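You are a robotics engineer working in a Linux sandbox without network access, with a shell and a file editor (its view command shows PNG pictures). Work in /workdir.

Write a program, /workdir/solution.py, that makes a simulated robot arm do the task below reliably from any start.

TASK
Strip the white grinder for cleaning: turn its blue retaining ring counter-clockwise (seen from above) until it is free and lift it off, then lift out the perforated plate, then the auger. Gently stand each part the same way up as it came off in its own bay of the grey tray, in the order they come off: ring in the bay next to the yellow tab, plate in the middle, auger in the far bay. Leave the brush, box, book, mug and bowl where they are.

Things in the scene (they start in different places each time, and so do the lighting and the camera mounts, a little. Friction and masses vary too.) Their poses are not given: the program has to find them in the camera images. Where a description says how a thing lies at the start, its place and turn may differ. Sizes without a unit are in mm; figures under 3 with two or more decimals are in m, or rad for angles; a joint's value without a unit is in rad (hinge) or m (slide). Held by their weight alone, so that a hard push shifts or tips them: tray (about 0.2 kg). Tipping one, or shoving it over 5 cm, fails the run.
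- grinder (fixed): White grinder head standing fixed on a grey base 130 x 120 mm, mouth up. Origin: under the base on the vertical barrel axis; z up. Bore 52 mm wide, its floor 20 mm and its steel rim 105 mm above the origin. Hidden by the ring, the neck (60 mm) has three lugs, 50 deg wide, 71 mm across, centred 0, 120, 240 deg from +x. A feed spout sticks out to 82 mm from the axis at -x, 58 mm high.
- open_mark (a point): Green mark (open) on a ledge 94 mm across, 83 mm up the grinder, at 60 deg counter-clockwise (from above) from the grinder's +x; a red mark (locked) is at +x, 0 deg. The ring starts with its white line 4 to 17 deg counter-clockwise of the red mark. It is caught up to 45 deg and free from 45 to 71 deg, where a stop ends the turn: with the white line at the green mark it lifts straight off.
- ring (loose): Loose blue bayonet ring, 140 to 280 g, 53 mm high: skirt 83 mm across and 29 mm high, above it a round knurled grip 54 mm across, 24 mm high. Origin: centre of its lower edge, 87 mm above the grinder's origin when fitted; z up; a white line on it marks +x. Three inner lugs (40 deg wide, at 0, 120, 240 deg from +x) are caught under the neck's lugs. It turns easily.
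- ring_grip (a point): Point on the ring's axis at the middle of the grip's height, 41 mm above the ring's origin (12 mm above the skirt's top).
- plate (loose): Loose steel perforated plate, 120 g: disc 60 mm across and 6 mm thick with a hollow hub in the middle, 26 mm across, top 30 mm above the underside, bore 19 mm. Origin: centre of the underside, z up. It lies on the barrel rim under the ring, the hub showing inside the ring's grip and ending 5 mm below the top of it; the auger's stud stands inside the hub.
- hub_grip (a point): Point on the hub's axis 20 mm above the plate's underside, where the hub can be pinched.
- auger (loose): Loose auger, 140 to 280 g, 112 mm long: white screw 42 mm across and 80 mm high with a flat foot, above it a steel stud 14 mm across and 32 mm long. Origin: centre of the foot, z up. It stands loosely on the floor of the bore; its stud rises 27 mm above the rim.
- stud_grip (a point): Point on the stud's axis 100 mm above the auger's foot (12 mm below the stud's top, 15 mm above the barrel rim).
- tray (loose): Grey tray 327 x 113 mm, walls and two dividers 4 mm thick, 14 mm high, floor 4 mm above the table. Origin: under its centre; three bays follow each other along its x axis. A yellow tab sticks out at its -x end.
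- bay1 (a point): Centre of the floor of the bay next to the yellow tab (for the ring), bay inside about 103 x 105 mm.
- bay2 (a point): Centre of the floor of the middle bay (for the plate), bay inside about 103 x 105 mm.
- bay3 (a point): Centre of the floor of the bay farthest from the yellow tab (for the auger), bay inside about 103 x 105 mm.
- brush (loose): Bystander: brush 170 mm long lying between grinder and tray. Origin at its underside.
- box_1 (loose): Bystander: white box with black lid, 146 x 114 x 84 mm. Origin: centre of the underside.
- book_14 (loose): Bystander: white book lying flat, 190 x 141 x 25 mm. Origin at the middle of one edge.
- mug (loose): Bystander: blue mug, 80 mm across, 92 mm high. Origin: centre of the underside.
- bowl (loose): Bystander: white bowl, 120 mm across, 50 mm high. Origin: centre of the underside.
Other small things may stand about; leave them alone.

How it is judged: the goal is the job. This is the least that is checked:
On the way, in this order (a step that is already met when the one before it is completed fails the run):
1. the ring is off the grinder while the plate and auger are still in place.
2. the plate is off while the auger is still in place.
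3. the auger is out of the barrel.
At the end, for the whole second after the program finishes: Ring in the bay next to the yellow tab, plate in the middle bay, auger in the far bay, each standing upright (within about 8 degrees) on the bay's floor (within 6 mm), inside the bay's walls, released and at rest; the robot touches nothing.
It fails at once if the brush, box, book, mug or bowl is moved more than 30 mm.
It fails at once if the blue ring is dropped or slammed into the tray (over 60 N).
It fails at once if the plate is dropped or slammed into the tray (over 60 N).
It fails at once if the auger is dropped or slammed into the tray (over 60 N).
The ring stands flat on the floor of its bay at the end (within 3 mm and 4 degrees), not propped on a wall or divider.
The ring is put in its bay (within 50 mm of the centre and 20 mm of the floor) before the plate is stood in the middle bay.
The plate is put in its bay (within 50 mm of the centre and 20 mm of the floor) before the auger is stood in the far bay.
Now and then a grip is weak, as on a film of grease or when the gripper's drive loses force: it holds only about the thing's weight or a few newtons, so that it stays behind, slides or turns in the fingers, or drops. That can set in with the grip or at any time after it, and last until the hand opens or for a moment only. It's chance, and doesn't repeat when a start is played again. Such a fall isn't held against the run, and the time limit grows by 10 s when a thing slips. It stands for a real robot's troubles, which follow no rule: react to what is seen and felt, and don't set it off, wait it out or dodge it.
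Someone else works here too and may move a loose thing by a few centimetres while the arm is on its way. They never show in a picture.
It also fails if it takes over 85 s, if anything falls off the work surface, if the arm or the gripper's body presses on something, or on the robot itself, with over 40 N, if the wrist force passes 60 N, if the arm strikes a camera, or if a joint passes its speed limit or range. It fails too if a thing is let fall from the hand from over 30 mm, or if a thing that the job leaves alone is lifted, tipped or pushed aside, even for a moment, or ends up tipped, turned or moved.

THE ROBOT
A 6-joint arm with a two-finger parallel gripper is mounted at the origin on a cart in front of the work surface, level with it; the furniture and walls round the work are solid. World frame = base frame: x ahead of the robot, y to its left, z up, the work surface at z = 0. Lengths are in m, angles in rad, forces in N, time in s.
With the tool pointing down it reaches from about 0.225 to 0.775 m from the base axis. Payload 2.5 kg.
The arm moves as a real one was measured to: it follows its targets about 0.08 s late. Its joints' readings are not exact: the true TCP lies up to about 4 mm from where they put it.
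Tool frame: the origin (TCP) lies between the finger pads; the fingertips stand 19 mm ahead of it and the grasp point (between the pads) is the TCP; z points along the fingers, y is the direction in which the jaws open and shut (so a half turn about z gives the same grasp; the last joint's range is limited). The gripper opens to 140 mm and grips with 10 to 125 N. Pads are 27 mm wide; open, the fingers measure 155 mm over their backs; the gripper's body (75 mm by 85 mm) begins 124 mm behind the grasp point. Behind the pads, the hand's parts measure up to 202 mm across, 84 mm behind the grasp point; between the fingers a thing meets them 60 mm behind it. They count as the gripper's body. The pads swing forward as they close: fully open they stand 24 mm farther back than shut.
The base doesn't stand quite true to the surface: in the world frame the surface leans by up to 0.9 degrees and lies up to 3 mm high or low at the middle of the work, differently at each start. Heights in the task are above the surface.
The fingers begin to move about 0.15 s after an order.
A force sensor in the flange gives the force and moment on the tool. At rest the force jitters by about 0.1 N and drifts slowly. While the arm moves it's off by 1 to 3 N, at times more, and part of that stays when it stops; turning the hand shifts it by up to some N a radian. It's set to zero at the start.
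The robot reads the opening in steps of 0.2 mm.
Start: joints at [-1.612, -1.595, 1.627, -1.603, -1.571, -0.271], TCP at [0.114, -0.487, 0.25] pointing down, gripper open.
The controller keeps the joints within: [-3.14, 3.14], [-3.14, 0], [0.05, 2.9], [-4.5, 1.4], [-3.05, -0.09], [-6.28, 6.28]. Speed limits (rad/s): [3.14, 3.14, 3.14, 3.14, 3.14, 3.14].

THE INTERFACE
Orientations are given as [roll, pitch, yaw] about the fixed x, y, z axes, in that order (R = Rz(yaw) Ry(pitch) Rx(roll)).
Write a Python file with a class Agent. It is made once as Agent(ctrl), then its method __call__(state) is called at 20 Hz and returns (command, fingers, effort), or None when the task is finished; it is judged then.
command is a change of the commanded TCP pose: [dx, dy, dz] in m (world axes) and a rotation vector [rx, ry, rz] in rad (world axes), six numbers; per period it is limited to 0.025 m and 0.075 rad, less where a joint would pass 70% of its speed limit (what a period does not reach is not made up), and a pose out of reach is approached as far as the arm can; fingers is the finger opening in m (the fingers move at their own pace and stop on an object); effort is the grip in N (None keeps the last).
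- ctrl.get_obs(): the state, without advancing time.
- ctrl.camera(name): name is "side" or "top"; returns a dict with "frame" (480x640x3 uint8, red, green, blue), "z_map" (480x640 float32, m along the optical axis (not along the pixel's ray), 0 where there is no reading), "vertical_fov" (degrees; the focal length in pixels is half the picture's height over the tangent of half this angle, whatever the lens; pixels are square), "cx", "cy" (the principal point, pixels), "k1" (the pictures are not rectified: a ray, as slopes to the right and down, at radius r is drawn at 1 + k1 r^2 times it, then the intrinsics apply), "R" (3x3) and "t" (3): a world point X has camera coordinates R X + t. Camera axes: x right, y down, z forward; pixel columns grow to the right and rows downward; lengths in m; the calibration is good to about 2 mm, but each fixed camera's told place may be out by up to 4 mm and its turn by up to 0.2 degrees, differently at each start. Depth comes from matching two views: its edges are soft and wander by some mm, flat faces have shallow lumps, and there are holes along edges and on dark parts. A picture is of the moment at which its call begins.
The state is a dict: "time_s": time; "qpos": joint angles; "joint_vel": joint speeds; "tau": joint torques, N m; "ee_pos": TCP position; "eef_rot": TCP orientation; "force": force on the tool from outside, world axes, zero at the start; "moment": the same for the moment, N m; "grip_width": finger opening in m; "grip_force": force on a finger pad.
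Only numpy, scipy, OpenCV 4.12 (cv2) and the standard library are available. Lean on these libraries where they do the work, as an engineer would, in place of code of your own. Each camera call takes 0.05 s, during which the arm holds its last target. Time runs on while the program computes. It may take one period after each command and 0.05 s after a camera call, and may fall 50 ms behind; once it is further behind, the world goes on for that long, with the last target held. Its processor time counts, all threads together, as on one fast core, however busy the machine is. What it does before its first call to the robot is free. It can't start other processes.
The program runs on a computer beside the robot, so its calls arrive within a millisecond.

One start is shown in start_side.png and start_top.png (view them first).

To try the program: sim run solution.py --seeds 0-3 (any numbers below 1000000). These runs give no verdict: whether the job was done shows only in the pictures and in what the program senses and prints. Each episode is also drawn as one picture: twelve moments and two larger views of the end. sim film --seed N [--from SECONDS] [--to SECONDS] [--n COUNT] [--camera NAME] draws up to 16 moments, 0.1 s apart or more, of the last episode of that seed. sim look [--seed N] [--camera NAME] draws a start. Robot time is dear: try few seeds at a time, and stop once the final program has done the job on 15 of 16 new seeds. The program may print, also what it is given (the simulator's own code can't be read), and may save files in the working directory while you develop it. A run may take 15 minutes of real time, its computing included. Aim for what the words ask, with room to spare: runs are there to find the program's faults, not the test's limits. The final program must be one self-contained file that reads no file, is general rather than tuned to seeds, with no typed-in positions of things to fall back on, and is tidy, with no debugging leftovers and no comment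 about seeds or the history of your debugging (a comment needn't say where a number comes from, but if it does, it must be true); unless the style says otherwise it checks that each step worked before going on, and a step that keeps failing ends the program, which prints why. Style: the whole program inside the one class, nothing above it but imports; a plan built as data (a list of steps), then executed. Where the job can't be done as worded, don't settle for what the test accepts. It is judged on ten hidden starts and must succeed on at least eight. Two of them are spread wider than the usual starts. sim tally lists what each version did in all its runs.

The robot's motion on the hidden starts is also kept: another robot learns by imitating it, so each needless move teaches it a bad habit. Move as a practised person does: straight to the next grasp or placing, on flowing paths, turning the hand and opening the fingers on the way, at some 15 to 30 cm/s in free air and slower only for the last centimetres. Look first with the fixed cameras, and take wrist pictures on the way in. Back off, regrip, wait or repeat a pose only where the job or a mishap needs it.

View /workdir/start_side.png

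View /workdir/start_top.png

```bash
cd /workdir; ls -la; sim --help; which sim; python3 -c "import cv2,scipy,numpy;print(cv2.__version__,scipy.__version__,numpy.__version__)"; nproc
```

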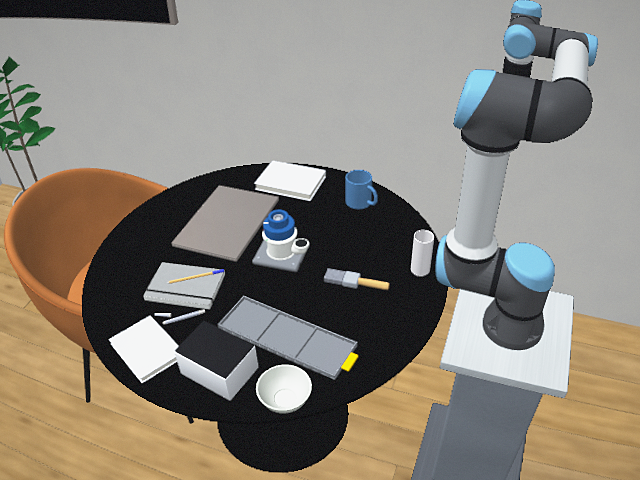

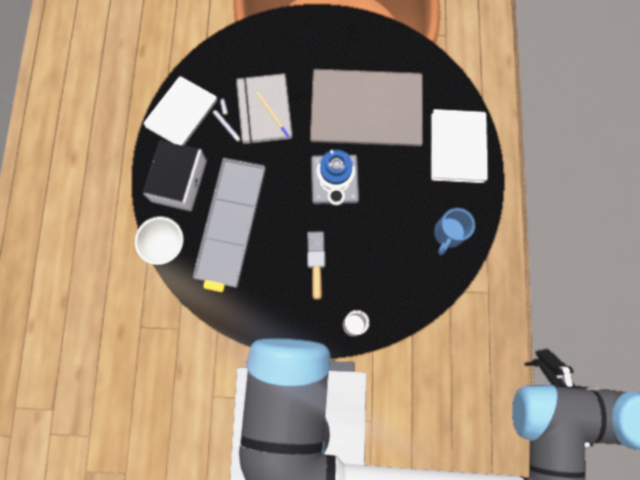

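```text
total 864
drwxr-xr-x  3 agent agent   4096 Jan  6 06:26 .
drwxr-xr-x 23 root  root    4096 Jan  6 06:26 ..
drwxr-xr-x  2 agent agent   4096 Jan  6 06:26 pics
-rw-r--r--  1 agent agent 503467 Jan  1  1970 start_side.png
-rw-r--r--  1 agent agent 368046 Jan  1  1970 start_top.png
usage: sim [-h] {run,look,film,tally} ...

positional arguments:
  {run,look,film,tally}

options:
  -h, --help            show this help message and exit
/bin/sim
4.12.0 1.16.1 2.3.5
4
```

```bash
cd /workdir; sim run --help; sim look --help; sim film --help; sim tally --help; ls pics; sim tally
```

```text
usage: sim run [-h] [--seeds SEEDS] [--film] program

positional arguments:
  program

options:
  -h, --help     show this help message and exit
  --seeds SEEDS
  --film
usage: sim look [-h] [--seed SEED] [--camera CAMERA]

options:
  -h, --help       show this help message and exit
  --seed SEED
  --camera CAMERA
usage: sim film [-h] [--seed SEED] [--from START] [--to STOP] [--n N]
                [--camera CAMERA]

options:
  -h, --help       show this help message and exit
  --seed SEED
  --from START
  --to STOP
  --n N
  --camera CAMERA
usage: sim tally [-h] [program]

positional arguments:
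  program

options:
  -h, --help  show this help message and exit
no runs yet
```

```bash
cd /workdir; mkdir -p data; cat > cap.py <<'E'
import numpy as np, pickle, os, time
class Agent:
    def __init__(s, ctrl):
        s.c=ctrl
    def __call__(s, st):
        d={'st':st}
        for n in ('top','side'):
            d[n]=[s.c.camera(n) for _ in range(3)]
        k=len(os.listdir('data'))
        pickle.dump(d,open('data/c%02d.pkl'%k,'wb'))
        print(k,st)
        for n in ('top','side'):
            print({a:b for a,b in d[n][0].items() if a not in('frame','z_map')})
        return None
E
sim run cap.py --seeds 0-7; ls data pics
```

```text
seed 0: ran (1.6 s)
  peaks (forces smoothed over 0.04 s; joint_speed as a share of its limit): {'wrist_N': 0.03, 'joint_speed': 0.0}
  printed:
    0 {'time_s': 0.0, 'qpos': array([-1.612308, -1.5945  ,  1.6272  , -1.6035  , -1.5708  , -0.271308]), 'joint_vel': array([ 0.00098614, -0.00057557, -0.00160445, -0.00133543, -0.00185889,
           -0.00032153]), 'tau': array([-7.17834910e-02, -2.22236458e+01, -2.37253386e+01, -2.71545282e+00,
            4.33327512e-03,  2.12746935e-02]), 'ee_pos': array([ 0.11389217, -0.48686444,  0.25019886]), 'eef_rot': array([ 3.14158813e+00, -2.55445470e-06, -1.34100000e+00]), 'force': array([0., 0., 0.]), 'moment': array([-4.76335004e-05, -6.70218568e-04,  4.05422182e-04]), 'grip_force': 0.0, 'grip_width': 0.14007}
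    {'vertical_fov': 47.086241753125194, 'cx': 316.6772176208935, 'cy': 230.16267803116216, 'k1': -0.04350362747046428, 'R': array([[-0.0028972 , -0.99997066, -0.00709169],
           [-0.97758198,  0.00432525, -0.21051071],
           [ 0.21053521,  0.00632282, -0.97756583]]), 't': array([-0.00902293,  0.50484647,  1.31097085])}
    {'vertical_fov': 44.16141118707631, 'cx': 322.91632496614926, 'cy': 241.9200688102355, 'k1': -0.1944477946360113, 'R': array([[-0.94816146, -0.31748766, -0.01383594],
           [-0.19804606,  0.62438334, -0.7555946 ],
           [ 0.2485309 , -0.71368553, -0.6548934 ]]), 't': array([0.4389852 , 0.19745408, 1.43193785])}
seed 1: ran (1.6 s)
  peaks (forces smoothed over 0.04 s; joint_speed as a share of its limit): {'wrist_N': 0.02, 'joint_speed': 0.0}
  printed:
    3 {'time_s': 0.0, 'qpos': array([-1.612296, -1.5945  ,  1.6272  , -1.6035  , -1.5708  , -0.271296]), 'joint_vel': array([-0.00041033,  0.00048273, -0.00164933, -0.0001944 ,  0.0027663 ,
            0.00160487]), 'tau': array([  0.36583057, -22.70703408, -23.67407765,  -2.68888597,
             0.08542823,   0.04938896]), 'ee_pos': array([ 0.11389801, -0.48686307,  0.25019886]), 'eef_rot': array([ 3.14158813e+00, -2.55450898e-06, -1.34100000e+00]), 'force': array([0., 0., 0.]), 'moment': array([0.00776821, 0.00517851, 0.00292715]), 'grip_force': 0.0, 'grip_width': 0.14007}
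    {'vertical_fov': 47.086241753125194, 'cx': 316.6772176208935, 'cy': 230.16267803116216, 'k1': -0.04350362747046428, 'R': array([[-0.01899589, -0.99980385,  0.0056055 ],
           [-0.98449042,  0.01772637, -0.17454049],
           [ 0.17440689, -0.00883411, -0.98463404]]), 't': array([-0.02148522,  0.47497702,  1.32237423])}
    {'vertical_fov': 44.16141118707631, 'cx': 322.91632496614926, 'cy': 241.9200688102355, 'k1': -0.1944477946360113, 'R': array([[-0.95298474, -0.3029602 ,  0.00593262],
           [-0.20475706,  0.62940001, -0.74962002],
           [ 0.22337104, -0.71559119, -0.66184185]]), 't': array([0.43682446, 0.19420177, 1.45771196])}
seed 2: ran (1.6 s)
  peaks (forces smoothed over 0.04 s; joint_speed as a share of its limit): {'wrist_N': 0.02, 'joint_speed': 0.0}
  printed:
    2 {'time_s': 0.0, 'qpos': array([-1.612296, -1.5945  ,  1.6272  , -1.6035  , -1.5708  , -0.271296]), 'joint_vel': array([-0.00082571, -0.00087602,  0.00142928,  0.00071857,  0.00170898,
           -0.00174241]), 'tau': array([-1.71925126e-01, -2.22450340e+01, -2.37319171e+01, -2.72057534e+00,
            3.65330429e-03, -3.81867801e-02]), 'ee_pos': array([ 0.11389801, -0.48686307,  0.25019886]), 'eef_rot': array([ 3.14158813e+00, -2.55450898e-06, -1.34100000e+00]), 'force': array([0., 0., 0.]), 'moment': array([-0.00011925,  0.00112855,  0.00085103]), 'grip_force': 0.0, 'grip_width': 0.14007}
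    {'vertical_fov': 47.086241753125194, 'cx': 316.6772176208935, 'cy': 230.16267803116216, 'k1': -0.04350362747046428, 'R': array([[-0.02415843, -0.99955003, -0.01777928],
           [-0.97797272,  0.02731778, -0.20693741],
           [ 0.20732999,  0.01238837, -0.97819262]]), 't': array([-0.01070196,  0.48810004,  1.33555714])}
    {'vertical_fov': 44.16141118707631, 'cx': 322.91632496614926, 'cy': 241.9200688102355, 'k1': -0.1944477946360113, 'R': array([[-0.94713168, -0.31988837, -0.02475909],
           [-0.19622463,  0.63857979, -0.7441181 ],
           [ 0.25384538, -0.69991948, -0.66758913]]), 't': array([0.47044338, 0.18747342, 1.43413902])}
seed 3: ran (1.6 s)
  peaks (forces smoothed over 0.04 s; joint_speed as a share of its limit): {'wrist_N': 0.02, 'joint_speed': 0.0}
  printed:
    1 {'time_s': 0.0, 'qpos': array([-1.612296, -1.5945  ,  1.6272  , -1.6035  , -1.570788, -0.271296]), 'joint_vel': array([-0.00149133,  0.00091275,  0.0007667 ,  0.00114501, -0.00044772,
           -0.00137768]), 'tau': array([-4.08566980e-01, -2.25625680e+01, -2.37284522e+01, -2.65024915e+00,
            4.87329301e-03, -7.58344511e-03]), 'ee_pos': array([ 0.11390191, -0.48686323,  0.25019886]), 'eef_rot': array([-3.14158562e+00, -5.77027209e-06, -1.34100000e+00]), 'force': array([0., 0., 0.]), 'moment': array([-0.00611548,  0.00095785,  0.00466199]), 'grip_force': 0.0, 'grip_width': 0.14007}
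    {'vertical_fov': 47.086241753125194, 'cx': 316.6772176208935, 'cy': 230.16267803116216, 'k1': -0.04350362747046428, 'R': array([[-0.01222144, -0.99986656, -0.01083976],
           [-0.97802745,  0.01420938, -0.20799136],
           [ 0.20811763,  0.00805963, -0.9780706 ]]), 't': array([-0.01494387,  0.48530127,  1.32581651])}
    {'vertical_fov': 44.16141118707631, 'cx': 322.91632496614926, 'cy': 241.9200688102355, 'k1': -0.1944477946360113, 'R': array([[-0.93218044, -0.36193889,  0.00631346],
           [-0.24418816,  0.61584484, -0.74907094],
           [ 0.26722979, -0.69981096, -0.66245971]]), 't': array([0.44573743, 0.19873407, 1.42757038])}
seed 4: ran (1.6 s)
  peaks (forces smoothed over 0.04 s; joint_speed as a share of its limit): {'wrist_N': 0.03, 'joint_speed': 0.0}
  printed:
    5 {'time_s': 0.0, 'qpos': array([-1.612296, -1.5945  ,  1.6272  , -1.6035  , -1.5708  , -0.271296]), 'joint_vel': array([-4.73218180e-04,  6.45873960e-04, -2.48736275e-05, -1.34037547e-03,
           -5.48517702e-04,  4.47548145e-04]), 'tau': array([ 2.89445493e-01, -2.28697124e+01, -2.37104400e+01, -2.67370707e+00,
           -2.28630136e-02, -2.89641848e-02]), 'ee_pos': array([ 0.11389801, -0.48686307,  0.25019886]), 'eef_rot': array([ 3.14158813e+00, -2.55450898e-06, -1.34100000e+00]), 'force': array([0., 0., 0.]), 'moment': array([ 0.00108484, -0.00202901,  0.00949477]), 'grip_force': 0.0, 'grip_width': 0.14007}
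    {'vertical_fov': 47.086241753125194, 'cx': 316.6772176208935, 'cy': 230.16267803116216, 'k1': -0.04350362747046428, 'R': array([[-0.07018089, -0.99752737, -0.00371387],
           [-0.97625542,  0.06944824, -0.20518844],
           [ 0.20493901, -0.01077462, -0.97871544]]), 't': array([0.00532671, 0.51274443, 1.30725498])}
    {'vertical_fov': 44.16141118707631, 'cx': 322.91632496614926, 'cy': 241.9200688102355, 'k1': -0.1944477946360113, 'R': array([[-0.93623777, -0.35009122,  0.02991608],
           [-0.24860526,  0.59984983, -0.7605101 ],
           [ 0.24830275, -0.71945558, -0.64863658]]), 't': array([0.44604346, 0.23802126, 1.45088602])}
seed 5: ran (1.6 s)
  peaks (forces smoothed over 0.04 s; joint_speed as a share of its limit): {'wrist_N': 0.02, 'joint_speed': 0.0}
  printed:
    4 {'time_s': 0.0, 'qpos': array([-1.612296, -1.5945  ,  1.6272  , -1.6035  , -1.5708  , -0.271308]), 'joint_vel': array([ 1.32128237e-04,  1.91920565e-03, -2.25362183e-04, -2.60673729e-03,
            7.77228480e-04, -5.81686868e-05]), 'tau': array([ -0.14615946, -22.28120123, -23.80315797,  -2.67950119,
            -0.05213953,   0.02469485]), 'ee_pos': array([ 0.11389801, -0.48686307,  0.25019886]), 'eef_rot': array([ 3.14158813e+00, -2.55445470e-06, -1.34098800e+00]), 'force': array([0., 0., 0.]), 'moment': array([-0.00913768, -0.00321382, -0.00077957]), 'grip_force': 0.0, 'grip_width': 0.14007}
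    {'vertical_fov': 47.086241753125194, 'cx': 316.6772176208935, 'cy': 230.16267803116216, 'k1': -0.04350362747046428, 'R': array([[-0.03548349, -0.99923377, -0.01651622],
           [-0.97520921,  0.03823295, -0.21795697],
           [ 0.21842143,  0.00837289, -0.97581862]]), 't': array([-0.00791851,  0.49785647,  1.33328031])}
    {'vertical_fov': 44.16141118707631, 'cx': 322.91632496614926, 'cy': 241.9200688102355, 'k1': -0.1944477946360113, 'R': array([[-0.95349568, -0.30079045, -0.01926394],
           [-0.19005631,  0.64961668, -0.73612279],
           [ 0.23393288, -0.69822867, -0.67657382]]), 't': array([0.45475044, 0.16668787, 1.43298006])}
seed 6: ran (1.6 s)
  peaks (forces smoothed over 0.04 s; joint_speed as a share of its limit): {'wrist_N': 0.02, 'joint_speed': 0.0}
  printed:
    6 {'time_s': 0.0, 'qpos': array([-1.612308, -1.5945  ,  1.6272  , -1.6035  , -1.5708  , -0.271296]), 'joint_vel': array([-0.00141875,  0.00183336,  0.00016236, -0.00117474, -0.00116129,
            0.00033748]), 'tau': array([  0.23510006, -22.65135941, -23.7147996 ,  -2.63370926,
             0.07939819,   0.02373248]), 'ee_pos': array([ 0.11389217, -0.48686444,  0.25019886]), 'eef_rot': array([ 3.14158813e+00, -2.55450898e-06, -1.34101200e+00]), 'force': array([0., 0., 0.]), 'moment': array([ 0.00113021, -0.00611508,  0.00421657]), 'grip_force': 0.0, 'grip_width': 0.14007}
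    {'vertical_fov': 47.086241753125194, 'cx': 316.6772176208935, 'cy': 230.16267803116216, 'k1': -0.04350362747046428, 'R': array([[ 0.05830567, -0.99829506,  0.00272417],
           [-0.97995308, -0.05775471, -0.1906734 ],
           [ 0.19050564,  0.00844778, -0.98164975]]), 't': array([-0.05849353,  0.4797731 ,  1.34436475])}
    {'vertical_fov': 44.16141118707631, 'cx': 322.91632496614926, 'cy': 241.9200688102355, 'k1': -0.1944477946360113, 'R': array([[-0.94123918, -0.33762626,  0.00879277],
           [-0.23405924,  0.63330276, -0.73766109],
           [ 0.24348527, -0.69637355, -0.67511391]]), 't': array([0.4479283 , 0.19238273, 1.4462497 ])}
seed 7: ran (1.6 s)
  peaks (forces smoothed over 0.04 s; joint_speed as a share of its limit): {'wrist_N': 0.03, 'joint_speed': 0.0}
  printed:
    7 {'time_s': 0.0, 'qpos': array([-1.612296, -1.5945  ,  1.6272  , -1.603512, -1.5708  , -0.271308]), 'joint_vel': array([-1.02352591e-03,  6.08957980e-05,  7.46056074e-04, -6.48119830e-04,
            2.34682692e-03, -1.18844637e-03]), 'tau': array([ -0.31202992, -22.14740841, -23.78302565,  -2.60289723,
            -0.04507232,  -0.07381415]), 'ee_pos': array([ 0.11389785, -0.48686697,  0.25020006]), 'eef_rot': array([ 3.14158491e+00, -1.41155089e-05, -1.34098800e+00]), 'force': array([0., 0., 0.]), 'moment': array([ 0.00720616, -0.00251176, -0.00665348]), 'grip_force': 0.0, 'grip_width': 0.14007}
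    {'vertical_fov': 47.086241753125194, 'cx': 316.6772176208935, 'cy': 230.16267803116216, 'k1': -0.04350362747046428, 'R': array([[-0.01529164, -0.99978202,  0.0142151 ],
           [-0.98004445,  0.01216878, -0.19840564],
           [ 0.19818941, -0.01696538, -0.9800169 ]]), 't': array([-0.04118208,  0.48017909,  1.3070018 ])}
    {'vertical_fov': 44.16141118707631, 'cx': 322.91632496614926, 'cy': 241.9200688102355, 'k1': -0.1944477946360113, 'R': array([[-0.93678992, -0.34984436,  0.00579305],
           [-0.23491373,  0.61659366, -0.75141719],
           [ 0.25930711, -0.70528092, -0.65980197]]), 't': array([0.43585895, 0.21234373, 1.40656688])}
8 run
data:
c00.pkl
c01.pkl
c02.pkl
c03.pkl
c04.pkl
c05.pkl
c06.pkl
c07.pkl

pics:
```

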